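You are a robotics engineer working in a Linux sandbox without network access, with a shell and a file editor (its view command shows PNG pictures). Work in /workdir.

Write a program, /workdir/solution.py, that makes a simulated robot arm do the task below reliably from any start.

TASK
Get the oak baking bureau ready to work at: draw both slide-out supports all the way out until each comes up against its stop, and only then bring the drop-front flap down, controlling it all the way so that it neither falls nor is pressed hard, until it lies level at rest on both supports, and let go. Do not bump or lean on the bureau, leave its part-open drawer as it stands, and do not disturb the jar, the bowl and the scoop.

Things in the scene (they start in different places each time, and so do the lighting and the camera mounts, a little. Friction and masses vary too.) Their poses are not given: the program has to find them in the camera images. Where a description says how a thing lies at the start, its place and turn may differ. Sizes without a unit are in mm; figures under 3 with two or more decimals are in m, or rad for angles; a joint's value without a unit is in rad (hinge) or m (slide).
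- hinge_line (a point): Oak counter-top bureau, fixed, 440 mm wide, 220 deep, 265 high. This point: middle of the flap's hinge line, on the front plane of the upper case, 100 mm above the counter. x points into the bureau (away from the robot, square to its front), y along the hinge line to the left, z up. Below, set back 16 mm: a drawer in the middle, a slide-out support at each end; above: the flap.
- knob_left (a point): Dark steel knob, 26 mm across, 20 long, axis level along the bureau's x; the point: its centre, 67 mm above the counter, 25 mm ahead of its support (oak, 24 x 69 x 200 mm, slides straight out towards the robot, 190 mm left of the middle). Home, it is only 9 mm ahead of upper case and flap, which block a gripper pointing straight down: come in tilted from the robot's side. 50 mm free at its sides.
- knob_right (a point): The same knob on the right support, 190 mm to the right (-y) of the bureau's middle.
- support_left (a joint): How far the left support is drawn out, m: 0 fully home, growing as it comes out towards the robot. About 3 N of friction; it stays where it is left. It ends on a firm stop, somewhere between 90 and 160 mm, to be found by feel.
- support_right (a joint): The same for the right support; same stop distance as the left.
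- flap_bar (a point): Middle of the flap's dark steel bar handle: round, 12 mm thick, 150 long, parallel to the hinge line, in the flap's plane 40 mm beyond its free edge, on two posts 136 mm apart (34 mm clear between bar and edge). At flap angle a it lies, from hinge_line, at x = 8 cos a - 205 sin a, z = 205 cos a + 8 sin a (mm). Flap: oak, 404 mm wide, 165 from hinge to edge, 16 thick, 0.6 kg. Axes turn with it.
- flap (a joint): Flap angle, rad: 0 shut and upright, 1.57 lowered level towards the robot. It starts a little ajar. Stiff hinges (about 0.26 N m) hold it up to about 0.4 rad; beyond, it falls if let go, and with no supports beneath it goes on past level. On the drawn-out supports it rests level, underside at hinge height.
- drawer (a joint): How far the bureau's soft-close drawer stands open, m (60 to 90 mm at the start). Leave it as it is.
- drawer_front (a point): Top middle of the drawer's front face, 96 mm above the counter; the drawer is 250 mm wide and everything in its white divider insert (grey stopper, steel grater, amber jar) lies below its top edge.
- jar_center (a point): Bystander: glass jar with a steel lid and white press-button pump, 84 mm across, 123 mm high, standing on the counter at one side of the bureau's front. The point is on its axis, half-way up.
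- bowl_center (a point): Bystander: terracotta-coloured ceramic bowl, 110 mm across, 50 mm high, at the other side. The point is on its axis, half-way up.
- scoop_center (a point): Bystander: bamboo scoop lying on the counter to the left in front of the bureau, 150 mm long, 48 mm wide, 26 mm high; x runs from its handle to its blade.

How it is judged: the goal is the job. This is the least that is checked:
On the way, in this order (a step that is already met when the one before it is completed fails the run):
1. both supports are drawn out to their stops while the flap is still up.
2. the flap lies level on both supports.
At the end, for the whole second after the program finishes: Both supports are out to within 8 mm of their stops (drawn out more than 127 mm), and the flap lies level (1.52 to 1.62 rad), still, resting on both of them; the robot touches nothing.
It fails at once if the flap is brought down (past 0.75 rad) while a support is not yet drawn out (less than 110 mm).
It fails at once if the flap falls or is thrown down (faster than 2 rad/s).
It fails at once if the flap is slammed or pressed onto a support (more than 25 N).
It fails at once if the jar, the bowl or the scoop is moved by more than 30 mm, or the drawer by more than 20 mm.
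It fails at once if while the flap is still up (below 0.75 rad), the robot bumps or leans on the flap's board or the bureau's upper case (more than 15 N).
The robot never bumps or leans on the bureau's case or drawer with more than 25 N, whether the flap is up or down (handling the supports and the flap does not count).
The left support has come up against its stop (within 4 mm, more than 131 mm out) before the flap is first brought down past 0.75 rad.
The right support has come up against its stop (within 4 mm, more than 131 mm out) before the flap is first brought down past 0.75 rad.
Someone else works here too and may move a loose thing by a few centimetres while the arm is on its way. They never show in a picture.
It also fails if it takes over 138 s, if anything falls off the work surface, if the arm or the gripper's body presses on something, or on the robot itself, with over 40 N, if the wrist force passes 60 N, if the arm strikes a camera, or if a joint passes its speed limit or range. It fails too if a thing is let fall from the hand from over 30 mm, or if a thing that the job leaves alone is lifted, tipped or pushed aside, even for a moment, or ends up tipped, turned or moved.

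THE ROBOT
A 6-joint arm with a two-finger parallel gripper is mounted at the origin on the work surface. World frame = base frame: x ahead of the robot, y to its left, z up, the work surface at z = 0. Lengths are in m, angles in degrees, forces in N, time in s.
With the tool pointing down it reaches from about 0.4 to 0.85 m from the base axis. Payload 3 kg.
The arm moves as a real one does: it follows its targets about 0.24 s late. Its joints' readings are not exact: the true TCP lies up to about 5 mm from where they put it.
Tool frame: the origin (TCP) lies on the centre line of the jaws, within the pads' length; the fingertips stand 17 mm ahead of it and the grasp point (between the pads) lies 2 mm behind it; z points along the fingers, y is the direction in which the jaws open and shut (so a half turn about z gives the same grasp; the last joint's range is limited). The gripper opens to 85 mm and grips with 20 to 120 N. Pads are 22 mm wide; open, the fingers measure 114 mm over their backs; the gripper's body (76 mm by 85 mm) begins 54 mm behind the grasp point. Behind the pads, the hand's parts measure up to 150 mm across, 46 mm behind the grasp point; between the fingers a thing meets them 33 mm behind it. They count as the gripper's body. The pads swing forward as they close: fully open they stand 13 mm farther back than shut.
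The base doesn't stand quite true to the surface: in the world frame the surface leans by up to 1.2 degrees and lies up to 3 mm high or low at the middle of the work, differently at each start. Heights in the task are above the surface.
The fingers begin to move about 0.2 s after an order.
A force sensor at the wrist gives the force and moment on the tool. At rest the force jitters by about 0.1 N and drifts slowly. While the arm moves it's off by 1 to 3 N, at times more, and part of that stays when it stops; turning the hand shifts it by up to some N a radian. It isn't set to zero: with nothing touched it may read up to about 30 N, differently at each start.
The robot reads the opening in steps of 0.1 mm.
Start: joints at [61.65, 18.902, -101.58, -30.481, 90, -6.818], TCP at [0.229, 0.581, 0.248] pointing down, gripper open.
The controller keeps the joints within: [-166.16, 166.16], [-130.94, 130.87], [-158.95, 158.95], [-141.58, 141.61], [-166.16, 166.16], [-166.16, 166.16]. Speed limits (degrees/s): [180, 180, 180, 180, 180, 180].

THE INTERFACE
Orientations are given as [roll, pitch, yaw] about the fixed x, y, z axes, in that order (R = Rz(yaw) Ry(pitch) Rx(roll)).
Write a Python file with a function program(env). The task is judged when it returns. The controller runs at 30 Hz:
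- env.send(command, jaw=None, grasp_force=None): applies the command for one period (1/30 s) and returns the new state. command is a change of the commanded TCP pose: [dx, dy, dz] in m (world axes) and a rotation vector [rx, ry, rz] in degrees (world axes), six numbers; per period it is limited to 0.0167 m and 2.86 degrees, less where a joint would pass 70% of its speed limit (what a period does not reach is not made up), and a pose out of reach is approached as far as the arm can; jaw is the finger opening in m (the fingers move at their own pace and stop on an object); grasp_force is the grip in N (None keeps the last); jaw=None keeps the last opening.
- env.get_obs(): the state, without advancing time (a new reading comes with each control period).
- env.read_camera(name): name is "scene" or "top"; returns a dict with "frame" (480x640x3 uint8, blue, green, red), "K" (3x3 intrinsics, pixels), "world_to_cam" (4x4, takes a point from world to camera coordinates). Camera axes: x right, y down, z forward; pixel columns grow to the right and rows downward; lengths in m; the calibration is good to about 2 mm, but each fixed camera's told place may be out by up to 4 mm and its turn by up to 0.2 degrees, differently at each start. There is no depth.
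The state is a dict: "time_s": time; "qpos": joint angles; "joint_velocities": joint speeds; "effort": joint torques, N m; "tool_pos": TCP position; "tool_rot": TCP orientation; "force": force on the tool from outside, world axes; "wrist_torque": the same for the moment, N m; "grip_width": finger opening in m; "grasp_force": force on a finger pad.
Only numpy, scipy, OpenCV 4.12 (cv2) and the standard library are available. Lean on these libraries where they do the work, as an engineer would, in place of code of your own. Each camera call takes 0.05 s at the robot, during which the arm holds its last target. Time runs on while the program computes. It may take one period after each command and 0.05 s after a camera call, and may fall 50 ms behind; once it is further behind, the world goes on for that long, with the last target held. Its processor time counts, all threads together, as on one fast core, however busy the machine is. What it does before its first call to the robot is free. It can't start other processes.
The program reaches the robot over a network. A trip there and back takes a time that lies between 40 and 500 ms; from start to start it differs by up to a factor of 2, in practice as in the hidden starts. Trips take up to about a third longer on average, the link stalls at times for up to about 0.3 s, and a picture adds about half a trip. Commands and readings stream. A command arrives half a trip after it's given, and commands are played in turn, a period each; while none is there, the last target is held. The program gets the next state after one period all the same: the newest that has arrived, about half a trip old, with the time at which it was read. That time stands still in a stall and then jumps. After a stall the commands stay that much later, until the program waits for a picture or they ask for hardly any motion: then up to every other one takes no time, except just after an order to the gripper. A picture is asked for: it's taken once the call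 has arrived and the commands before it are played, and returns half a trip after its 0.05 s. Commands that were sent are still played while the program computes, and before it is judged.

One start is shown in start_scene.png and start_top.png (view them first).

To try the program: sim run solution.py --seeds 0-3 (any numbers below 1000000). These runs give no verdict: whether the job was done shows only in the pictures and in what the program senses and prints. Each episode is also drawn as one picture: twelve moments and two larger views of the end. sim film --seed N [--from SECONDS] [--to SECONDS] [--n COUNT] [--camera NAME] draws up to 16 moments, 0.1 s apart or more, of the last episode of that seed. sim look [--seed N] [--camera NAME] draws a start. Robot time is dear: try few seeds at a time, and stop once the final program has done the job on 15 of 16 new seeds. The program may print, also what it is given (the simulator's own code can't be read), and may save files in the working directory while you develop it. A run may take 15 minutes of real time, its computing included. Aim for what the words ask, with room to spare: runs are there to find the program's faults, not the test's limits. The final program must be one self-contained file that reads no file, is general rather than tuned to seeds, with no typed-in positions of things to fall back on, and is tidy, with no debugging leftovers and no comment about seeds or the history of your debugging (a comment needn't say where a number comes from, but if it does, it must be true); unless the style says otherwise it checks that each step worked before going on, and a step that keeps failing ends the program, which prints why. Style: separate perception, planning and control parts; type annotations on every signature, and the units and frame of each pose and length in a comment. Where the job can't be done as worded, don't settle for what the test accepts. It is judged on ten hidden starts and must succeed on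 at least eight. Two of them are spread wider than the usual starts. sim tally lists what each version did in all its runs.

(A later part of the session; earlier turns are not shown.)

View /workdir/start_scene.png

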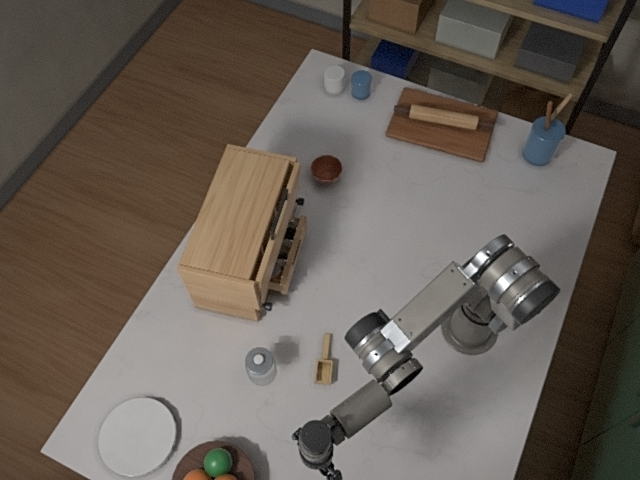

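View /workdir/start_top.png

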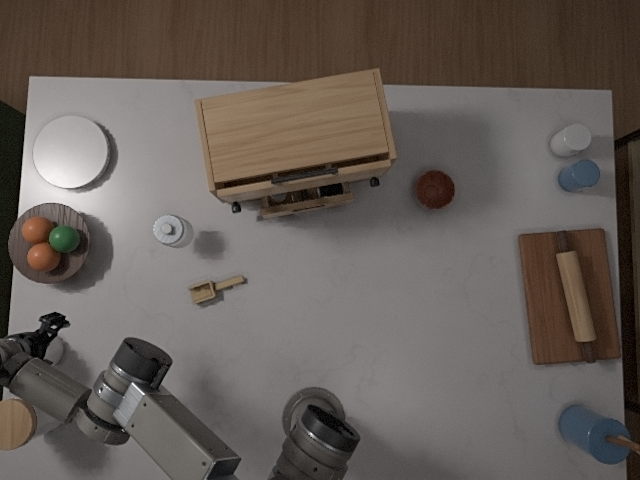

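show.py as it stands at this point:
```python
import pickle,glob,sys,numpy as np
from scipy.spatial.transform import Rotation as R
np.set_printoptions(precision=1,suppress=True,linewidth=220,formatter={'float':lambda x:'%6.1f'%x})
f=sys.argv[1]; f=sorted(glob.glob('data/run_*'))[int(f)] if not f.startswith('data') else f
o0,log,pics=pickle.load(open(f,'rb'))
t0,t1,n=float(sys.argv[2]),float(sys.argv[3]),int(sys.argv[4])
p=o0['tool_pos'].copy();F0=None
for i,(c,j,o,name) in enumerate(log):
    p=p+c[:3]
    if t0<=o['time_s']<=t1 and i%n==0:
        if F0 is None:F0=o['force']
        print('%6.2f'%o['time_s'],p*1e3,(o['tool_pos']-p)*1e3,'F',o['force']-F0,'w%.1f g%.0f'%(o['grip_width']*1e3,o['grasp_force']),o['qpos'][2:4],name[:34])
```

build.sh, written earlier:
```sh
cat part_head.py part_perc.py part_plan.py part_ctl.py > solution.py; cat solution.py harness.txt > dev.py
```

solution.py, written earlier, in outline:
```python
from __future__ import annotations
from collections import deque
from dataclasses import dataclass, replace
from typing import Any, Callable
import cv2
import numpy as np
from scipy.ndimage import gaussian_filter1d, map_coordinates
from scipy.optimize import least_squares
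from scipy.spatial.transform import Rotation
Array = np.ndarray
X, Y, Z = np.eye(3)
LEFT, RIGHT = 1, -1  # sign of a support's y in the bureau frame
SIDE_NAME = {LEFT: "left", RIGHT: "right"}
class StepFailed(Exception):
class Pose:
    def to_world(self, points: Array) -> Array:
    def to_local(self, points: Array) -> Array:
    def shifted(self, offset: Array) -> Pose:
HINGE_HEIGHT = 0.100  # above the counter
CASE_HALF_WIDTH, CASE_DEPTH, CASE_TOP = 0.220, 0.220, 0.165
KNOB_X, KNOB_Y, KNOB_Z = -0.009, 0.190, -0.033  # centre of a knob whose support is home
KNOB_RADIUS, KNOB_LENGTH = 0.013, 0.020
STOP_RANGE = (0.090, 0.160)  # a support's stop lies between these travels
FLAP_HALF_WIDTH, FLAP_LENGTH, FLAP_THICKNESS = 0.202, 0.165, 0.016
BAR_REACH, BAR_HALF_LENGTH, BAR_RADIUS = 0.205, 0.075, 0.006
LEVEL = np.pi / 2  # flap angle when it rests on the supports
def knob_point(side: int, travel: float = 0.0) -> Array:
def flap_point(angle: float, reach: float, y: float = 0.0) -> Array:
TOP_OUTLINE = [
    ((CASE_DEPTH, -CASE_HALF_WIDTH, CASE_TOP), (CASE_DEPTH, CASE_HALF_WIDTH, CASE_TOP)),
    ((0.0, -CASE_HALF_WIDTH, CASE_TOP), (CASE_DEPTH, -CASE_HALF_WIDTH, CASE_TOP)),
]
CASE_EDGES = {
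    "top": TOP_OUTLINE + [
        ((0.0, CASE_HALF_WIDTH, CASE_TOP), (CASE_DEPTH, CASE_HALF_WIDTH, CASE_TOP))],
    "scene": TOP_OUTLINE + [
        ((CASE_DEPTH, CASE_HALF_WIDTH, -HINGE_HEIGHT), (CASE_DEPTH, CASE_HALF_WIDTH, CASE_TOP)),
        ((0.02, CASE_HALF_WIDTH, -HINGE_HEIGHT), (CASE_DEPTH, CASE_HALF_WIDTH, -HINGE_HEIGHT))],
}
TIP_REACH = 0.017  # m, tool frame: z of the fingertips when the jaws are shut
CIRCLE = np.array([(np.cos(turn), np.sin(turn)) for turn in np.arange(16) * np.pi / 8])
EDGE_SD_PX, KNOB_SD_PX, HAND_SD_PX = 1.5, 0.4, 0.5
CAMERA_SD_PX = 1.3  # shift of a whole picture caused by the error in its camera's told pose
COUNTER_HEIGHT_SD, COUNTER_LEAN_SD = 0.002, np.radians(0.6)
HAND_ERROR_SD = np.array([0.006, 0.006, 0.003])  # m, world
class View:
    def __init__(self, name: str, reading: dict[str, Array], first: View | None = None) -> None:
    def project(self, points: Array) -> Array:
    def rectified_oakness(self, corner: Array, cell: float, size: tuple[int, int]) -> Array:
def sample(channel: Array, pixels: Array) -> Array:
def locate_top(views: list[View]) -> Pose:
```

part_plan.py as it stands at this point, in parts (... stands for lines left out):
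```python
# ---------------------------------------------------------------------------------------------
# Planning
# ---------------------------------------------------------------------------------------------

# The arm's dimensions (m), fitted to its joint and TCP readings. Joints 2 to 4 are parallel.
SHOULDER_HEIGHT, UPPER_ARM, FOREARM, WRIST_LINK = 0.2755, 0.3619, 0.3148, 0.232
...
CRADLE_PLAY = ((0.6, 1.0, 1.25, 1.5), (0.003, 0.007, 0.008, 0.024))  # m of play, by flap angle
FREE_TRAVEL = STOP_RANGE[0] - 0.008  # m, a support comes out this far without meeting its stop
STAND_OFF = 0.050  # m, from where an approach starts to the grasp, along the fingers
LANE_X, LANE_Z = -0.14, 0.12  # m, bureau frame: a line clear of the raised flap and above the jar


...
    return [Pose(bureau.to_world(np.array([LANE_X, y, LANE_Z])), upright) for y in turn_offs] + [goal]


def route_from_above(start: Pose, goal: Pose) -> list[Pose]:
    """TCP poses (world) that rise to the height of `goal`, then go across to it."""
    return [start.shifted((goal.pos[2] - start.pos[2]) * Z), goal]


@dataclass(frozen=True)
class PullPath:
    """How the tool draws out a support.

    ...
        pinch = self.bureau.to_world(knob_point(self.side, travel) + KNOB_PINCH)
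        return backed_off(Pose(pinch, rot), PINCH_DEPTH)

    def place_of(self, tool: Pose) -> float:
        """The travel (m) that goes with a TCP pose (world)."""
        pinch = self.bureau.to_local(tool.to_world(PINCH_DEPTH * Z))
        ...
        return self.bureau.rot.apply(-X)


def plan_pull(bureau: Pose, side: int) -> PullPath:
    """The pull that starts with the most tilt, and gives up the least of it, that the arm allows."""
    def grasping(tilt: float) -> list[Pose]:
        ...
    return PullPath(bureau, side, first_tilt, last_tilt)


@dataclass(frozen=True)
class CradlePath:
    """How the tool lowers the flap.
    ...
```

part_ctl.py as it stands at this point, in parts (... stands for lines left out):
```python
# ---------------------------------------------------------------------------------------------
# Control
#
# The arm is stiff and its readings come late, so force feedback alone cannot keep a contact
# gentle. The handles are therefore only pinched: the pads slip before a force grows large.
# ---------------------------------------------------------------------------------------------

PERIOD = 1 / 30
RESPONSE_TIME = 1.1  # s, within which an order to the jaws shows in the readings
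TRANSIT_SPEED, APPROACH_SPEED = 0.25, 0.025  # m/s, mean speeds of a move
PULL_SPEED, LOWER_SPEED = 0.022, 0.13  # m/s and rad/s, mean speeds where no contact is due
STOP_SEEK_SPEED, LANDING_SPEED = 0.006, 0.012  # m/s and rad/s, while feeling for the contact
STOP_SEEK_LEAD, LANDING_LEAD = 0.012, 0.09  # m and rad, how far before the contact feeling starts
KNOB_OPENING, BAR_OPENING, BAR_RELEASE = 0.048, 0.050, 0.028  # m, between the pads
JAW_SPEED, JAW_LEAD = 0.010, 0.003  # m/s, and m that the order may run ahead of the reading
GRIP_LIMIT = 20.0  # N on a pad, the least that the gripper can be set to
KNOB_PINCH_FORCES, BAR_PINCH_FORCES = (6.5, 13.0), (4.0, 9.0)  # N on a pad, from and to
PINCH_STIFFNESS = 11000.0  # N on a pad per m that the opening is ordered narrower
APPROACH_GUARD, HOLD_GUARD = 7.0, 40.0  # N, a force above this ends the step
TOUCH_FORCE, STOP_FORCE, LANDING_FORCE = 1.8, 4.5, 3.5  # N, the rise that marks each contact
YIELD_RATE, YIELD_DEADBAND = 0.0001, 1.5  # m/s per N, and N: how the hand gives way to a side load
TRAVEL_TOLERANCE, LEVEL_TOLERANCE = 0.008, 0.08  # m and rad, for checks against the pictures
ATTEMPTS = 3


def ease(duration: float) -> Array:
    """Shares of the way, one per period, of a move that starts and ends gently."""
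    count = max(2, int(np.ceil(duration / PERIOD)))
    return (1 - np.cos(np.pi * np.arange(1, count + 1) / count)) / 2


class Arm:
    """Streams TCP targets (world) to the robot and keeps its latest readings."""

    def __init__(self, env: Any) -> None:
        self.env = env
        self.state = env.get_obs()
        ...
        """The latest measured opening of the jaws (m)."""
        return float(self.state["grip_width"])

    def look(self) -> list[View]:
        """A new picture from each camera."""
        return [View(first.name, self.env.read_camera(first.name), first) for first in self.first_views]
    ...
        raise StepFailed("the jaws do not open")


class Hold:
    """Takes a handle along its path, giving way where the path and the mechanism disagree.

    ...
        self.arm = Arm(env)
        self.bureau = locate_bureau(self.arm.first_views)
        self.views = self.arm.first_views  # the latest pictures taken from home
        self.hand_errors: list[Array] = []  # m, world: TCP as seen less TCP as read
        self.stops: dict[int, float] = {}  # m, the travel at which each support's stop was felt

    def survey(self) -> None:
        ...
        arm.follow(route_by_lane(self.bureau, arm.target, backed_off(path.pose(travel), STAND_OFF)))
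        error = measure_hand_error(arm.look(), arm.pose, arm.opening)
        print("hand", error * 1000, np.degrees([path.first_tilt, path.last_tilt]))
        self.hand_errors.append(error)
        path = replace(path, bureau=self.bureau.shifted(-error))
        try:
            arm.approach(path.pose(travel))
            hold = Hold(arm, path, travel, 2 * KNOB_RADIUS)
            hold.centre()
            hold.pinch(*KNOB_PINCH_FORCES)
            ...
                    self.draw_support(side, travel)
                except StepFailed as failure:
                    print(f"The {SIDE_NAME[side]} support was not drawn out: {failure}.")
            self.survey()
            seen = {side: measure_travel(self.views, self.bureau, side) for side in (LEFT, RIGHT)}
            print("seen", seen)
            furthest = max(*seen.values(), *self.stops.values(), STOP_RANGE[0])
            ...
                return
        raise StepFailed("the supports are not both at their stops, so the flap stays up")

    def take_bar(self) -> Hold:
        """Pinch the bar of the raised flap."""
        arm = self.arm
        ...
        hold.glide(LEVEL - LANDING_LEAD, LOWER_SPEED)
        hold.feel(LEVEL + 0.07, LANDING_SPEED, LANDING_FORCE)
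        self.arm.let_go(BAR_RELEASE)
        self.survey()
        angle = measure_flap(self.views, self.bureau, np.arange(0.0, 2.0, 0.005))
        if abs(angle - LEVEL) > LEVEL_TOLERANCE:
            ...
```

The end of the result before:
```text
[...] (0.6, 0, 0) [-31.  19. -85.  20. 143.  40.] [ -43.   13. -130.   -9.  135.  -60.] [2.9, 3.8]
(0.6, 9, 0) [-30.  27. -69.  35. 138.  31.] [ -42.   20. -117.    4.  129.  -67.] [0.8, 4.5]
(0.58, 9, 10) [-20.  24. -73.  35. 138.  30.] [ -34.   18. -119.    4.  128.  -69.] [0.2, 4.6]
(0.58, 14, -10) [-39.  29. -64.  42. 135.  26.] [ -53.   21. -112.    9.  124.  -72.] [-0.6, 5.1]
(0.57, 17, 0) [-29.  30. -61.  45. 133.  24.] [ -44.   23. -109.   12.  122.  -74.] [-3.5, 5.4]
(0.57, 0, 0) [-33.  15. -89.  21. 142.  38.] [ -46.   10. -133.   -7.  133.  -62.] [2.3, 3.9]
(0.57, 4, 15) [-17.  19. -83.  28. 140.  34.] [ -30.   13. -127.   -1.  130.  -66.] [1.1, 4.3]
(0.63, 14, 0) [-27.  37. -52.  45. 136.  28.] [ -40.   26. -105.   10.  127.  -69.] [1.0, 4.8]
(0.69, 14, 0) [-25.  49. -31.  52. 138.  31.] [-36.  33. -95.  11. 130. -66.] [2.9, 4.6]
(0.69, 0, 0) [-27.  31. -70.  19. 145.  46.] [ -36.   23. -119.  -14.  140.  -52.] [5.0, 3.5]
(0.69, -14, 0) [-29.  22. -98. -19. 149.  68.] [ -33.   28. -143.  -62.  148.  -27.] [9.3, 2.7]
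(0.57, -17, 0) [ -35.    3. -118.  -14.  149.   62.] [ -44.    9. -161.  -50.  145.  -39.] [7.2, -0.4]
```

```bash
cd /workdir; python3 - <<'E'
s=open('part_plan.py').read()
a=s.index("def route_from_above");b=s.index("@dataclass(frozen=True)\nclass PullPath")
s=s[:a]+'''def route_over_top(bureau: Pose, start: Pose, goal: Pose) -> list[Pose]:
    """TCP poses (world) that lead to `goal` high above the bureau and its raised bar."""
    height = bureau.pos[2] + OVERPASS_Z
    return [pose.shifted((height - pose.pos[2]) * Z) for pose in (start, goal)] + [goal]


'''+s[b:]
s=s.replace("LANE_X, LANE_Z =","OVERPASS_Z = 0.275  # m, bureau frame\nLANE_X, LANE_Z =")
a=s.index("    def place_of(self");b=s.index("def plan_pull")
s=s[:a]+'''    def travel_at(self, tool: Pose) -> float:
        """The travel (m) that goes with a TCP pose (world)."""
        pinch = self.bureau.to_local(tool.to_world(PINCH_DEPTH * Z))
        return float(KNOB_X + KNOB_PINCH[0] - pinch[0])


'''+s[b:]
open('part_plan.py','w').write(s)

s=open('part_ctl.py').read()
a=s.index("# Control\n");b=s.index("def ease")
s=s[:a]+'''# Control
#
# The arm is stiff and its readings come late, so force feedback alone cannot keep a contact
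# gentle. A knob is therefore only pinched, so that the pads slip before a force grows large, and
# the flap's bar is only cradled.
# ---------------------------------------------------------------------------------------------

PERIOD = 1 / 30
RESPONSE_TIME = 1.2  # s, within which an order to the jaws shows in the readings
TRANSIT_SPEED, APPROACH_SPEED = 0.25, 0.025  # m/s, mean speeds of a move
APPROACH_GUARD, CRADLE_GUARD, PULL_GUARD = 7.0, 18.0, 45.0  # N, a force above this ends the step
GRIP_LIMIT = 20.0  # N on a pad, the least that the gripper can be set to
PAD_TOUCH = 0.2  # N, above this the pads are touching something
ATTEMPTS = 3

KNOB_OPENING = 0.046  # m
JAW_SPEED, JAW_LEAD = 0.010, 0.0035  # m/s, and m by which the order may run ahead of the reading
PINCH_FORCES = (5.5, 10.5)  # N on a pad, from and to
PINCH_STIFFNESS = 12000.0  # N on a pad per m that the opening is ordered narrower
SIDE_TOUCH, STOP_FORCE = 1.8, 4.0  # N, the rise that marks a finger's touch, a support's stop
YIELD_RATE, YIELD_DEADBAND = 0.00008, 1.5  # m/s per N, and N: how the hand gives way sideways
PULL_SPEED, STOP_SEEK_SPEED = 0.022, 0.006  # m/s, before and within reach of the stop
STOP_SEEK_LEAD = 0.014  # m, how far before a known stop the feeling starts
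TRAVEL_TOLERANCE = 0.007  # m, between the two supports, felt or seen

BAR_OPENING = 0.044  # m
LOWER_SPEED, LANDING_SPEED = 0.15, 0.035  # rad/s, before and within reach of the supports
LANDING_RANGE = (LEVEL - 0.07, LEVEL + 0.04, LEVEL + 0.10)  # slow from; go at least, at most to
LEVEL_TOLERANCE = 0.08  # rad, for the check against the pictures


'''+s[b:]
a=s.index("class Hold:");b=s.index("# ---------------------------------------------------------------------------------------------\n# The job")
s=s[:a]+'''class Pull:
    """Draws out a support whose knob lies between the open jaws."""

    def __init__(self, arm: Arm, path: PullPath, travel: float) -> None:
        self.arm, self.path = arm, path
        self.travel = travel  # m, as commanded
        self.offset = np.zeros(3)  # m, world: how far the hand has given way sideways

    @property
    def resistance(self) -> float:
        """Force (N) with which the support holds back."""
        return float(self.arm.force @ self.path.bureau.rot.apply(X))

    def step(self, travel: float, jaw: float | None = None) -> None:
        """Command one period at `travel` (m), maybe with a new opening (m)."""
        across = self.arm.target.rot.apply(Y)
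        load = self.arm.force @ across
        excess = load - np.clip(load, -YIELD_DEADBAND, YIELD_DEADBAND)
        self.offset += YIELD_RATE * PERIOD * excess * across
        self.travel = travel
        self.arm.step(self.path.pose(travel).shifted(self.offset), jaw)
        self.arm.guard(PULL_GUARD)

    def centre(self) -> None:
        """Close slowly until a finger touches the knob, then centre the jaws on it."""
        arm, order = self.arm, self.arm.opening
        across = arm.target.rot.apply(Y)
        for _ in range(round(12.0 / PERIOD)):
            push, play = arm.force @ across, arm.opening - 2 * KNOB_RADIUS
            if play < 0.0008:
                return
            if abs(push) > SIDE_TOUCH:
                print("touch", play / 2 * np.sign(push))
                self.offset += np.sign(push) * play / 2 * across
                arm.step(arm.target, arm.opening + 0.001)
                arm.follow([self.path.pose(self.travel).shifted(self.offset)])
                return
            order = min(order, max(order - JAW_SPEED * PERIOD, arm.opening - JAW_LEAD, 2 * KNOB_RADIUS))
            arm.step(arm.target, order)
        raise StepFailed("the jaws do not close")

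    def pinch(self) -> None:
        """Close on the knob until the pads press with a force within PINCH_FORCES."""
        aim = np.mean(PINCH_FORCES)
        order = 2 * KNOB_RADIUS - aim / PINCH_STIFFNESS
        for opening in np.arange(self.arm.opening, order, -2 * JAW_SPEED * PERIOD):
            self.step(self.travel, opening)
        for _ in range(4):
            for _ in range(round(RESPONSE_TIME / PERIOD)):
                self.step(self.travel, order)
            print("pinch", order, self.arm.opening, self.arm.pad_force, self.arm.force)
            if PINCH_FORCES[0] <= self.arm.pad_force <= PINCH_FORCES[1]:
                return
            order += (self.arm.pad_force - aim) / PINCH_STIFFNESS
        if self.arm.pad_force < PINCH_FORCES[0] - 1:
            raise StepFailed("the jaws do not get hold of the knob")

    def glide(self, goal: float) -> None:
        """Draw on to the travel `goal` (m), if it lies ahead."""
        start = self.travel
        if goal > start:
            for share in ease((goal - start) / PULL_SPEED):
                self.step(start + share * (goal - start))

    def feel_for_stop(self) -> float:
        """Creep on until the resistance rises and stays up; returns the travel (m) there."""
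        history: deque[float] = deque(maxlen=round(3.0 / PERIOD))
        while self.travel < STOP_RANGE[1] + STOP_SEEK_LEAD:
            if self.arm.pad_force < PAD_TOUCH:
                raise StepFailed("the knob has slipped from the pads")
            self.step(self.travel + STOP_SEEK_SPEED * PERIOD)
            history.append(self.resistance)
            usual = np.median(history)
            if self.resistance > usual + STOP_FORCE:
                met_at = self.path.travel_at(self.arm.pose)
                for _ in range(round(0.4 / PERIOD)):
                    self.step(self.travel)
                print("felt", met_at, usual, self.resistance, self.arm.pad_force, self.offset)
                if self.resistance > usual + STOP_FORCE / 2:
                    return met_at
        raise StepFailed("no stop was felt")


class Cradle:
    """Lowers the flap, the end of whose bar lies between the open jaws."""

    def __init__(self, arm: Arm, path: CradlePath, angle: float) -> None:
        self.arm, self.path = arm, path
        self.angle = angle  # of the flap, as commanded

    def step(self, angle: float) -> None:
        """Command one period with the flap at `angle`."""
        self.angle = angle
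        self.arm.step(self.path.pose(angle), self.path.opening(angle))
        self.arm.guard(CRADLE_GUARD)

    def enclose(self) -> None:
        """Close on the bar once, to make sure that it is there, and ease off again."""
        arm = self.arm
        for opening in np.arange(arm.opening, BAR_RADIUS, -3 * JAW_SPEED * PERIOD):
            arm.step(arm.target, opening)
        arm.wait(RESPONSE_TIME)
        print("bar", arm.opening, arm.pad_force, arm.force)
        if arm.pad_force < GRIP_LIMIT / 2 or abs(arm.opening - 2 * BAR_RADIUS) > 0.004:
            raise StepFailed("the bar is not between the pads")
        arm.wait(0.4, self.path.opening(self.angle))

    def lower(self) -> None:
        """Swing the flap down to just above the supports."""
        start, carried = self.angle, False
        for share in ease((LANDING_RANGE[0] - start) / LOWER_SPEED):
            self.step(start + share * (LANDING_RANGE[0] - start))
            carried |= self.angle > LEVEL - 0.3 and self.arm.pad_force > PAD_TOUCH
        if not carried:
            raise StepFailed("the flap is not resting on the finger")

    def set_down(self) -> None:
        """Sink slowly until the supports have taken the flap's weight off the finger."""
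        loads: deque[float] = deque(maxlen=round(0.3 / PERIOD))
        while self.angle < LANDING_RANGE[2]:
            self.step(self.angle + LANDING_SPEED * PERIOD)
            loads.append(self.arm.pad_force)
            if self.angle > LANDING_RANGE[1] and max(loads) < PAD_TOUCH:
                return
        self.arm.wait(RESPONSE_TIME)
        if self.arm.pad_force > PAD_TOUCH:
            raise StepFailed("the supports do not take the flap's weight, so the hand stays under it")


'''+s[b:]
s=s.replace('''    def look(self)''','''    @property
    def pad_force(self) -> float:
        """The latest measured force on a pad (N)."""
        return float(self.state["grasp_force"])

    def look(self)''')
a=s.index("            hold = Hold(arm, path, travel");b=s.index("        finally:")
s=s[:a]+'''            pull = Pull(arm, path, travel)
            pull.centre()
            pull.pinch()
            pull.glide(max([FREE_TRAVEL] + [stop - STOP_SEEK_LEAD for stop in self.stops.values()]))
            stop = pull.feel_for_stop()
'''+s[b:]
a=s.index("    def take_bar");b=s.index("        self.survey()\n        angle")
s=s[:a]+'''    def take_bar(self) -> Cradle:
        """Get the end of the raised flap's bar between the pads."""
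        arm = self.arm
        for _ in range(ATTEMPTS):
            angle = measure_flap(self.views, self.bureau, np.arange(0.0, 0.6, 0.005))
            path = plan_lowering(self.bureau)
            arm.step(arm.target, BAR_OPENING)
            arm.follow(route_over_top(self.bureau, arm.target, backed_off(path.pose(angle), STAND_OFF)))
            try:
                error = measure_hand_error(arm.look(), arm.pose, arm.opening)
                print("flap", angle, path.side, error * 1000)
                path = replace(path, bureau=self.bureau.shifted(-error))
                arm.approach(path.pose(angle))
                cradle = Cradle(arm, path, angle)
                cradle.enclose()
                return cradle
            except StepFailed as failure:
                print(f"The bar was not taken: {failure}.")
            arm.let_go(BAR_OPENING)
            arm.follow(route_over_top(self.bureau, arm.target, arm.home))
            self.views = arm.look()
        raise StepFailed("the flap's bar could not be taken")

    def lower_flap(self) -> None:
        """Lower the flap onto the supports and leave it there."""
        cradle = self.take_bar()
        cradle.lower()
        cradle.set_down()
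        self.arm.let_go(cradle.path.opening(cradle.angle))
'''+s[b:]
s=s.replace("        self.hand_errors: list[Array] = []  # m, world: TCP as seen less TCP as read\n","").replace("        self.hand_errors.append(error)\n","")
open('part_ctl.py','w').write(s)
E
sh build.sh; cat > tp.py <<'E'
from solution import *
B=[(.61,.117,13.5),(.597,-.067,-15),(.67,0,-2),(.63,0,0),(.57,.0,15),(.57,0,-15),(.70,.1,-10),(.7,-.1,10),(.57,.14,20),(.57,-.14,-20),(.55,0,0),(.58,.1,25),(.58,-.1,-25),(.6,-.1,0)]
home=Pose(np.array([.229,.581,.248]),Rotation.from_euler('xyz',[180,0,68.5],degrees=True))
def rm(s,route):
    m=9;T=0
    for g in route:
        for t in np.linspace(0,1,12): m=min(m,posture_margin(between(s,g,t)))
        T+=move_duration(s,g,.25);s=g
    return round(m,1),round(float(T),1)
for x,y,yaw in B:
    b=Pose(np.array([x,y,.1]),Rotation.from_euler('z',yaw,degrees=True));s=str((x,y,yaw))
    f=plan_lowering(b);e=f.pose(1.65);e2=backed_off(e,.05)
    print(s,f.side,rm(home,route_over_top(b,home,backed_off(f.pose(.1),.05))),rm(e,[e2]+route_by_lane(b,e2,home)))
E
python3 tp.py; sim run dev.py --seeds 1
```

```text
(0.61, 0.117, 13.5) 1 (9, 3.4) (2.6, 4.3)
(0.597, -0.067, -15) 1 (9, 4.0) (5.0, 4.9)
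(0.67, 0, -2) 1 (9, 3.9) (5.1, 4.8)
(0.63, 0, 0) 1 (9, 3.8) (3.6, 4.7)
(0.57, 0.0, 15) -1 (5.7, 5.1) (3.0, 5.3)
(0.57, 0, -15) 1 (9, 3.8) (4.8, 4.9)
seed 1: ran (92.03 s, 0.68 s of it while the program computed)
  peaks (forces smoothed over 0.04 s; joint_speed as a share of its limit): {'wrist_N': 28.88, 'joint_speed': 0.49}
  printed:
    hand [-2.58233022  8.2899046   0.60693831] [40. 25.]
    touch 0.0012475000000000003
    pinch 0.025333333333333333 0.025436999999999998 5.241254917345941 [-2.35568375 -2.10691124  8.7037847 ]
    pinch 0.025103437909778828 0.025297999999999998 9.642708101891913 [-2.45202431 -1.90018325  9.46054591]
    felt 0.13398831296564717 3.707749432693579 17.621848238521356 9.032376087270677 [ 4.66227590e-05 -1.96033510e-04  4.19815795e-05]
    The left support met its stop 134 mm out.
    hand [-0.54245307  9.28307087 -0.13345134] [43. 34.]
    touch 0.0006914999999999994
    pinch 0.025333333333333333 0.025436999999999998 5.487356549019751 [-0.19723856 -8.57897279 -5.27955411]
    pinch 0.02512394637908498 0.025297999999999998 9.286563995992765 [-1.96512635 -5.02875404 -1.37303776]
    felt 0.13115961359549663 3.5992122525032846 19.553592569899568 9.07433568892884 [ 0.00041427 -0.00175593 -0.00039109]
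    The right support met its stop 131 mm out.
    seen {1: 0.132, -1: 0.132}
    flap 0.125 1 [-3.29728011  8.32943891  0.43235608]
    bar 0.01112 20.188646614551544 [ 0.83972713  1.69598817 -0.96490956]
    Stopped: the pictures show the flap at 1.41 rad, not level.
    data/run_1799217749589.pkl
seed 1 drawn, picture: /workdir/pics/film_18_1.png
1 run
Traceback (most recent call last):
  File "/workdir/tp.py", line 13, in <module>
    print(s,f.side,rm(home,route_over_top(b,home,backed_off(f.pose(.1),.05))),rm(e,[e2]+route_by_lane(b,e2,home)))
                   ~~^^^^^^^^^^^^^^^^^^^^^^^^^^^^^^^^^^^^^^^^^^^^^^^^^^^^^^^^
  File "/workdir/tp.py", line 8, in rm
    T+=move_duration(s,g,.25);s=g
       ~~~~~~~~~~~~~^^^^^^^^^
  File "/workdir/solution.py", line 394, in move_duration
    raise StepFailed("a move leaves the arm's reach")
solution.StepFailed: a move leaves the arm's reach
```

View /workdir/pics/film_18_1.png

```bash
cd /workdir; python3 show.py -1 66 88 8; python3 - <<'E'
import pickle,glob,cv2,numpy as np
from solution import *
o0,log,pics=pickle.load(open(sorted(glob.glob('data/run_*'))[-1],'rb'))
F=[View(n,r) for _,n,r in pics[:2]];b=locate_bureau(F)
t=[]
for (i,n,r),f in zip(pics[-2:],F):
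    v=View(n,r,f);c=np.round(v.project(b.to_world(np.array([-.06,0,0])))).astype(int)-110;z=4
    im=cv2.resize(r['frame'][c[1]:c[1]+220,c[0]:c[0]+220],None,fx=z,fy=z,interpolation=cv2.INTER_CUBIC)
    W=lambda p:tuple(np.round((v.project(b.to_world(p))-c+.5)*z).astype(int))
    for a,col in((1.571,(0,255,0)),(1.41,(0,0,255))):
        cv2.line(im,W(flap_point(a,.205,-.075)),W(flap_point(a,.205,.075)),col);cv2.line(im,W(flap_point(a,.165,-.2)),W(flap_point(a,.165,.2)),col)
    t.append(im)
cv2.imwrite('a.png',np.hstack(t))
E
```

View /workdir/a.png

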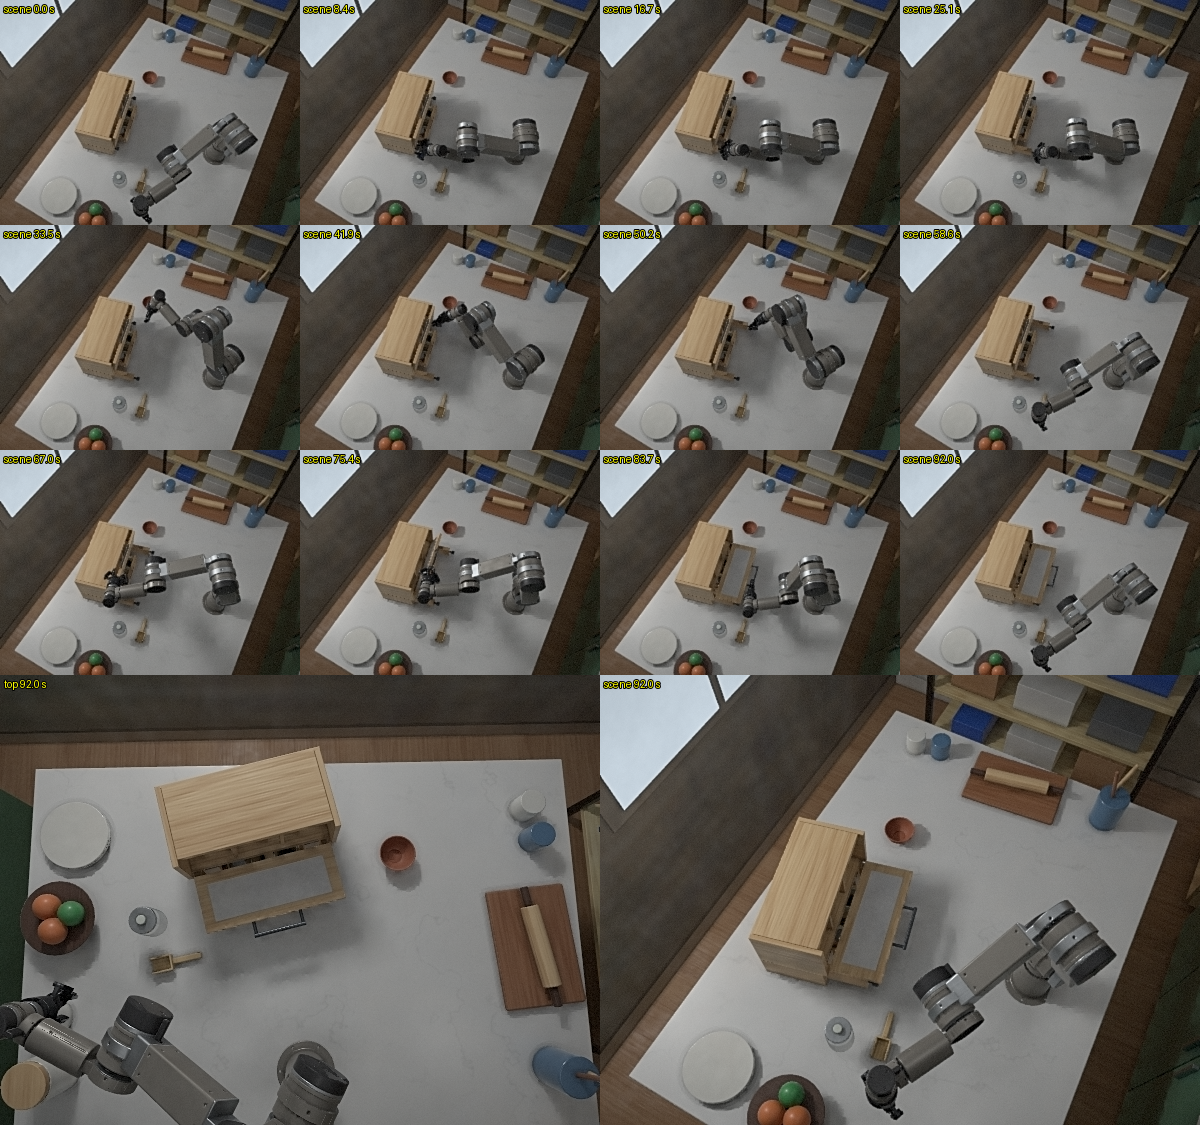

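```text
 66.38 [ 563.1  225.5  327.3] [  -0.2    1.3    1.2] F [   0.0    0.0    0.0] w44.1 g0 [ -92.5   -3.9] move<approach<take_bar<lower_flap
 66.65 [ 564.7  221.4  325.1] [  -1.8    5.5    3.4] F [  -0.1   -0.0    0.3] w44.1 g0 [ -92.5   -3.9] move<approach<take_bar<lower_flap
 66.91 [ 567.3  214.9  321.7] [  -3.5    9.8    5.6] F [  -0.3   -0.8   -0.3] w44.1 g0 [ -93.0   -4.6] move<approach<take_bar<lower_flap
 67.17 [ 570.4  206.7  317.4] [  -4.9   13.6    7.3] F [  -0.1    0.5    0.2] w44.1 g0 [ -94.0   -6.2] move<approach<take_bar<lower_flap
 67.44 [ 573.8  198.1  312.8] [  -5.7   15.5    8.4] F [   0.0   -0.8   -0.4] w44.1 g0 [ -95.4   -8.7] move<approach<take_bar<lower_flap
 67.71 [ 577.0  189.9  308.5] [  -5.7   15.5    9.4] F [   0.4   -0.2   -0.4] w44.1 g0 [ -97.2  -11.8] move<approach<take_bar<lower_flap
 67.98 [ 579.5  183.4  305.1] [  -4.8   13.3    7.6] F [  -0.4   -0.3    0.4] w44.1 g0 [ -98.9  -15.1] move<approach<take_bar<lower_flap
 68.24 [ 581.1  179.3  302.9] [  -3.5    9.9    5.7] F [   0.4   -0.3    0.4] w44.1 g0 [-100.4  -18.0] move<approach<take_bar<lower_flap
 68.51 [ 581.6  178.1  302.3] [  -1.6    4.9    3.1] F [   0.3   -0.0   -0.1] w44.1 g0 [-101.5  -20.4] settle<approach<take_bar<lower_fla
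 68.78 [ 581.6  178.1  302.3] [  -0.2    1.3    1.2] F [  -0.5   -0.4    0.1] w44.1 g0 [-102.2  -21.8] settle<approach<take_bar<lower_fla
 69.04 [ 581.6  178.1  302.3] [   0.2    0.3    0.7] F [  -0.3   -0.3   -0.1] w44.1 g0 [-102.3  -22.2] settle<approach<take_bar<lower_fla
 69.31 [ 581.6  178.1  302.3] [   0.2    0.2    0.6] F [  -0.4   -0.6    0.0] w44.1 g0 [-102.4  -22.3] enclose<take_bar<lower_flap
 69.58 [ 581.6  178.1  302.3] [   0.2    0.2    0.6] F [  -0.6   -0.6    0.1] w43.4 g0 [-102.4  -22.3] enclose<take_bar<lower_flap
 69.85 [ 581.6  178.1  302.3] [   0.2    0.1    0.6] F [  -0.3   -0.5    0.0] w35.4 g0 [-102.4  -22.3] enclose<take_bar<lower_flap
 70.11 [ 581.6  178.1  302.3] [   0.2    0.2    0.6] F [  -0.5   -0.6    0.1] w27.7 g0 [-102.4  -22.3] enclose<take_bar<lower_flap
 70.37 [ 581.6  178.1  302.3] [   0.2    0.2    0.6] F [  -1.6   -0.7    0.2] w20.2 g1 [-102.4  -22.3] enclose<take_bar<lower_flap
 70.64 [ 581.6  178.1  302.3] [   0.2    0.2    0.6] F [   0.4   -0.1   -1.3] w11.8 g8 [-102.4  -22.3] wait<enclose<take_bar<lower_flap
 70.91 [ 581.6  178.1  302.3] [   0.2    0.2    0.6] F [   0.4    1.3   -1.1] w11.1 g20 [-102.4  -22.3] wait<enclose<take_bar<lower_flap
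 71.17 [ 581.6  178.1  302.3] [   0.2    0.2    0.6] F [   0.4    1.3   -1.1] w11.1 g20 [-102.4  -22.3] wait<enclose<take_bar<lower_flap
 71.45 [ 581.6  178.1  302.3] [   0.2    0.2    0.6] F [   0.4    1.3   -1.1] w11.1 g20 [-102.4  -22.3] wait<enclose<take_bar<lower_flap
 71.71 [ 581.6  178.1  302.3] [   0.2    0.2    0.6] F [   0.5    1.3   -1.1] w11.1 g20 [-102.4  -22.3] wait<enclose<take_bar<lower_flap
 71.97 [ 581.6  178.1  302.3] [   0.2    0.2    0.6] F [   0.4    1.5   -1.1] w11.1 g20 [-102.4  -22.3] wait<enclose<take_bar<lower_flap
 72.24 [ 581.0  178.0  302.2] [   0.8    0.3    0.6] F [  -0.4   -0.6    0.1] w16.0 g0 [-102.4  -22.3] lower<lower_flap
 72.51 [ 579.3  177.5  302.1] [   2.5    0.7    0.8] F [  -0.4   -0.5    0.1] w16.0 g0 [-102.4  -22.3] lower<lower_flap
 72.78 [ 576.4  176.8  301.8] [   4.5    1.0   -0.5] F [  -0.0   -0.2    0.3] w16.0 g0 [-102.6  -22.3] lower<lower_flap
 73.04 [ 572.5  175.8  301.3] [   6.9    1.2   -1.5] F [   1.2    1.3   -0.5] w16.0 g1 [-102.9  -22.3] lower<lower_flap
 73.31 [ 567.4  174.5  300.6] [   8.9    1.0    0.8] F [   1.2    0.8   -0.9] w15.7 g1 [-103.5  -22.3] lower<lower_flap
 73.58 [ 561.4  173.0  299.6] [  11.2    0.6    2.3] F [   0.5    1.5    0.2] w15.6 g1 [-104.2  -22.5] lower<lower_flap
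 73.85 [ 554.6  171.2  298.2] [  12.2    2.2    3.0] F [   1.6   -1.2    0.0] w15.3 g1 [-105.2  -22.6] lower<lower_flap
 74.11 [ 547.1  169.3  296.4] [  13.5    3.3    3.8] F [   1.1   -1.5    0.1] w15.0 g1 [-106.3  -22.7] lower<lower_flap
 74.38 [ 539.0  167.2  294.1] [  14.6    3.7    4.8] F [  -0.1    0.7    1.3] w15.3 g1 [-107.7  -22.9] lower<lower_flap
 74.65 [ 530.2  165.0  291.1] [  15.7    4.1    5.7] F [   0.1    0.1    0.3] w15.7 g0 [-109.1  -23.1] lower<lower_flap
 74.92 [ 520.9  162.6  287.5] [  16.6    4.4    6.7] F [   0.0    0.7    1.9] w16.1 g0 [-110.7  -23.4] lower<lower_flap
 75.17 [ 511.2  160.1  283.1] [  17.6    4.7    8.0] F [  -0.1    0.4    0.0] w16.7 g0 [-112.3  -23.7] lower<lower_flap
 75.44 [ 501.4  157.5  277.9] [  18.1    4.8    9.4] F [  -0.5   -0.1    1.0] w17.1 g0 [-114.1  -24.2] lower<lower_flap
 75.71 [ 491.6  154.9  271.9] [  18.3    4.9   10.8] F [  -0.0    0.5    0.7] w17.7 g0 [-116.0  -24.7] lower<lower_flap
 75.97 [ 482.0  152.3  265.3] [  18.0    4.9   12.1] F [  -0.7   -0.1    0.5] w18.2 g0 [-118.0  -25.4] lower<lower_flap
 76.24 [ 472.7  149.7  258.0] [  17.6    4.9   13.4] F [  -0.9   -0.7    0.7] w19.2 g0 [-120.0  -26.2] lower<lower_flap
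 76.51 [ 463.8  147.2  250.1] [  17.1    4.9   14.6] F [  -0.6   -0.5    1.2] w20.4 g0 [-122.0  -27.1] lower<lower_flap
 76.78 [ 455.2  144.7  241.6] [  16.3    4.8   15.7] F [  -1.0   -1.0    0.6] w21.7 g0 [-124.0  -28.2] lower<lower_flap
 77.04 [ 447.3  142.4  232.6] [  15.4    4.6   16.6] F [  -1.3   -0.7    1.4] w22.9 g0 [-126.0  -29.5] lower<lower_flap
 77.31 [ 440.0  140.1  223.2] [  14.3    4.4   17.4] F [  -1.7   -1.4    0.3] w24.2 g0 [-127.9  -31.0] lower<lower_flap
 77.58 [ 433.2  138.1  213.6] [  13.1    4.0   18.9] F [  -2.3   -1.2   -0.1] w25.6 g0 [-129.9  -32.7] lower<lower_flap
 77.84 [ 427.2  136.3  203.9] [  12.2    3.9   20.4] F [  -3.2   -1.0    1.3] w26.7 g0 [-131.6  -34.4] lower<lower_flap
 78.10 [ 421.9  134.6  194.2] [  10.9    3.5   19.1] F [  -4.1   -1.5    0.5] w27.5 g0 [-133.2  -36.3] lower<lower_flap
 78.38 [ 417.4  133.2  184.8] [   9.4    3.0   18.3] F [  -3.7   -1.7    1.0] w28.4 g0 [-134.9  -38.5] lower<lower_flap
 78.64 [ 413.7  131.8  175.9] [   7.9    2.7   17.3] F [  -2.4   -2.1    0.7] w29.1 g0 [-136.3  -40.7] lower<lower_flap
 78.91 [ 411.1  130.3  168.5] [   6.1    2.8   15.5] F [  -3.6   -2.7    1.0] w29.7 g0 [-137.5  -42.9] lower<lower_flap
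 79.17 [ 408.9  128.9  161.6] [   4.7    2.8   13.8] F [  -2.9   -2.7    0.5] w31.7 g0 [-138.6  -45.2] lower<lower_flap
 79.45 [ 407.2  127.7  155.4] [   3.8    2.5   12.3] F [  -3.3   -1.6    0.1] w35.0 g0 [-139.5  -47.4] lower<lower_flap
 79.71 [ 405.8  126.7  149.9] [   3.1    2.3   11.3] F [  -1.7   -1.9    0.8] w37.8 g0 [-140.3  -49.4] lower<lower_flap
 79.97 [ 404.7  125.8  145.2] [   2.4    2.1    9.8] F [  -3.2   -2.1    0.2] w40.4 g0 [-141.0  -51.3] lower<lower_flap
 80.24 [ 403.9  125.2  141.4] [   1.9    1.9    8.3] F [  -3.0   -1.3   -0.6] w42.7 g0 [-141.5  -53.0] lower<lower_flap
 80.50 [ 403.3  124.7  138.5] [   1.4    1.7    6.8] F [  -2.6   -1.9   -0.7] w44.3 g0 [-141.9  -54.4] lower<lower_flap
 80.78 [ 402.9  124.3  136.5] [   0.8    1.5    4.8] F [  -3.4   -2.0   -0.3] w46.0 g0 [-142.2  -55.6] lower<lower_flap
 81.04 [ 402.8  124.2  135.5] [   0.4    1.3    3.1] F [  -3.1   -2.2   -0.7] w47.0 g0 [-142.5  -56.5] lower<lower_flap
 81.31 [ 402.5  124.1  134.4] [   0.3    1.2    2.4] F [  -3.4   -2.6   -0.2] w47.7 g0 [-142.6  -57.1] set_down<lower_flap
 81.58 [ 402.2  123.9  132.6] [   0.5    1.2    3.3] F [  -3.1   -2.2   -0.3] w48.0 g0 [-142.7  -57.4] set_down<lower_flap
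 81.84 [ 401.9  123.8  130.7] [   0.8    0.6    4.0] F [  -4.5    0.9   -0.4] w48.0 g1 [-142.8  -57.8] set_down<lower_flap
 82.11 [ 401.5  123.7  128.8] [   0.8    0.5    4.0] F [  -5.4    1.3   -0.7] w48.0 g1 [-142.9  -58.3] set_down<lower_flap
 82.38 [ 401.2  123.6  126.9] [   0.8    0.4    4.0] F [  -5.8    1.8   -0.4] w48.1 g2 [-143.0  -58.8] set_down<lower_flap
 82.65 [ 400.9  123.5  125.0] [   0.8    0.3    4.0] F [  -6.2    2.6   -0.3] w48.1 g2 [-143.1  -59.4] set_down<lower_flap
 82.91 [ 400.7  123.4  123.1] [   0.8    0.2    4.1] F [  -6.2    2.6   -0.3] w48.1 g2 [-143.2  -59.9] set_down<lower_flap
 83.18 [ 400.4  123.3  121.2] [   0.7    0.2    4.0] F [  -6.4    3.0   -0.7] w48.2 g2 [-143.2  -60.5] set_down<lower_flap
 83.44 [ 400.2  123.2  119.3] [   0.8    0.1    4.1] F [  -5.2    1.4   -0.8] w48.2 g1 [-143.3  -61.0] set_down<lower_flap
 83.71 [ 399.9  123.1  117.4] [   0.8    0.1    4.2] F [  -3.7   -1.6    0.1] w48.2 g0 [-143.4  -61.5] set_down<lower_flap
 83.98 [ 399.7  123.0  115.5] [   0.7   -0.0    4.1] F [  -3.6   -1.7    0.6] w48.2 g0 [-143.5  -62.1] set_down<lower_flap
 84.24 [ 399.6  122.9  113.6] [   0.7   -0.1    4.1] F [  -4.0   -1.7    0.6] w48.4 g0 [-143.5  -62.6] set_down<lower_flap
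 84.51 [ 397.4  128.1  116.2] [   2.6   -5.4   -0.3] F [  -3.5   -1.4   -0.0] w48.4 g0 [-143.6  -63.1] move<let_go<lower_flap
 84.78 [ 387.0  155.1  133.1] [  13.0  -32.5  -18.8] F [  -3.4   -1.5    0.5] w48.4 g0 [-143.6  -63.5] move<let_go<lower_flap
 85.04 [ 384.6  163.3  138.9] [   9.1  -33.0  -21.5] F [  -3.3   -2.3   -0.1] w48.4 g0 [-142.4  -56.3] move<follow<survey<lower_flap
 85.31 [ 393.0  165.3  149.0] [  -6.9  -13.5  -19.0] F [  -3.8   -1.7    0.8] w48.4 g0 [-138.8  -43.3] move<follow<survey<lower_flap
 85.58 [ 408.7  168.9  167.7] [ -24.2   -7.4  -29.9] F [  -4.6   -0.9   -0.8] w48.4 g0 [-137.8  -41.2] move<follow<survey<lower_flap
 85.84 [ 427.0  173.1  189.5] [ -30.5   -4.2  -36.7] F [  -5.1   -1.2    0.8] w48.4 g0 [-138.0  -47.0] move<follow<survey<lower_flap
 86.11 [ 442.6  176.8  208.2] [ -34.6   -6.6  -41.0] F [  -3.4   -2.9    0.3] w48.4 g0 [-137.7  -50.5] move<follow<survey<lower_flap
 86.38 [ 451.1  178.7  218.3] [ -23.7   -3.0  -28.9] F [  -2.9   -4.5   -0.1] w48.4 g0 [-135.0  -49.0] move<follow<survey<lower_flap
 86.64 [ 449.3  189.1  219.2] [  -7.5   -9.6  -12.2] F [  -2.8   -5.7   -1.1] w48.4 g0 [-131.7  -44.6] move<follow<survey<lower_flap
 86.91 [ 438.7  233.9  219.3] [  10.1  -52.3   -3.2] F [  -3.3   -5.7   -0.9] w48.4 g0 [-129.8  -41.8] move<follow<survey<lower_flap
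 87.18 [ 430.5  268.6  219.5] [  17.8  -70.5    2.7] F [  -2.8   -5.7    0.4] w48.4 g0 [-128.7  -41.0] move<follow<survey<lower_flap
 87.44 [ 421.8  283.2  220.7] [  17.3  -44.3    2.2] F [  -1.3   -3.4   -1.2] w48.4 g0 [-127.0  -40.8] move<follow<survey<lower_flap
 87.71 [ 387.6  336.1  225.5] [  43.7  -69.9   -4.3] F [  -3.4   -5.0   -0.7] w48.4 g0 [-125.8  -40.6] move<follow<survey<lower_flap
 87.97 [ 336.5  415.2  232.6] [  79.1 -121.4  -10.2] F [  -0.7   -5.6   -0.9] w48.4 g0 [-125.3  -40.1] move<follow<survey<lower_flap
```

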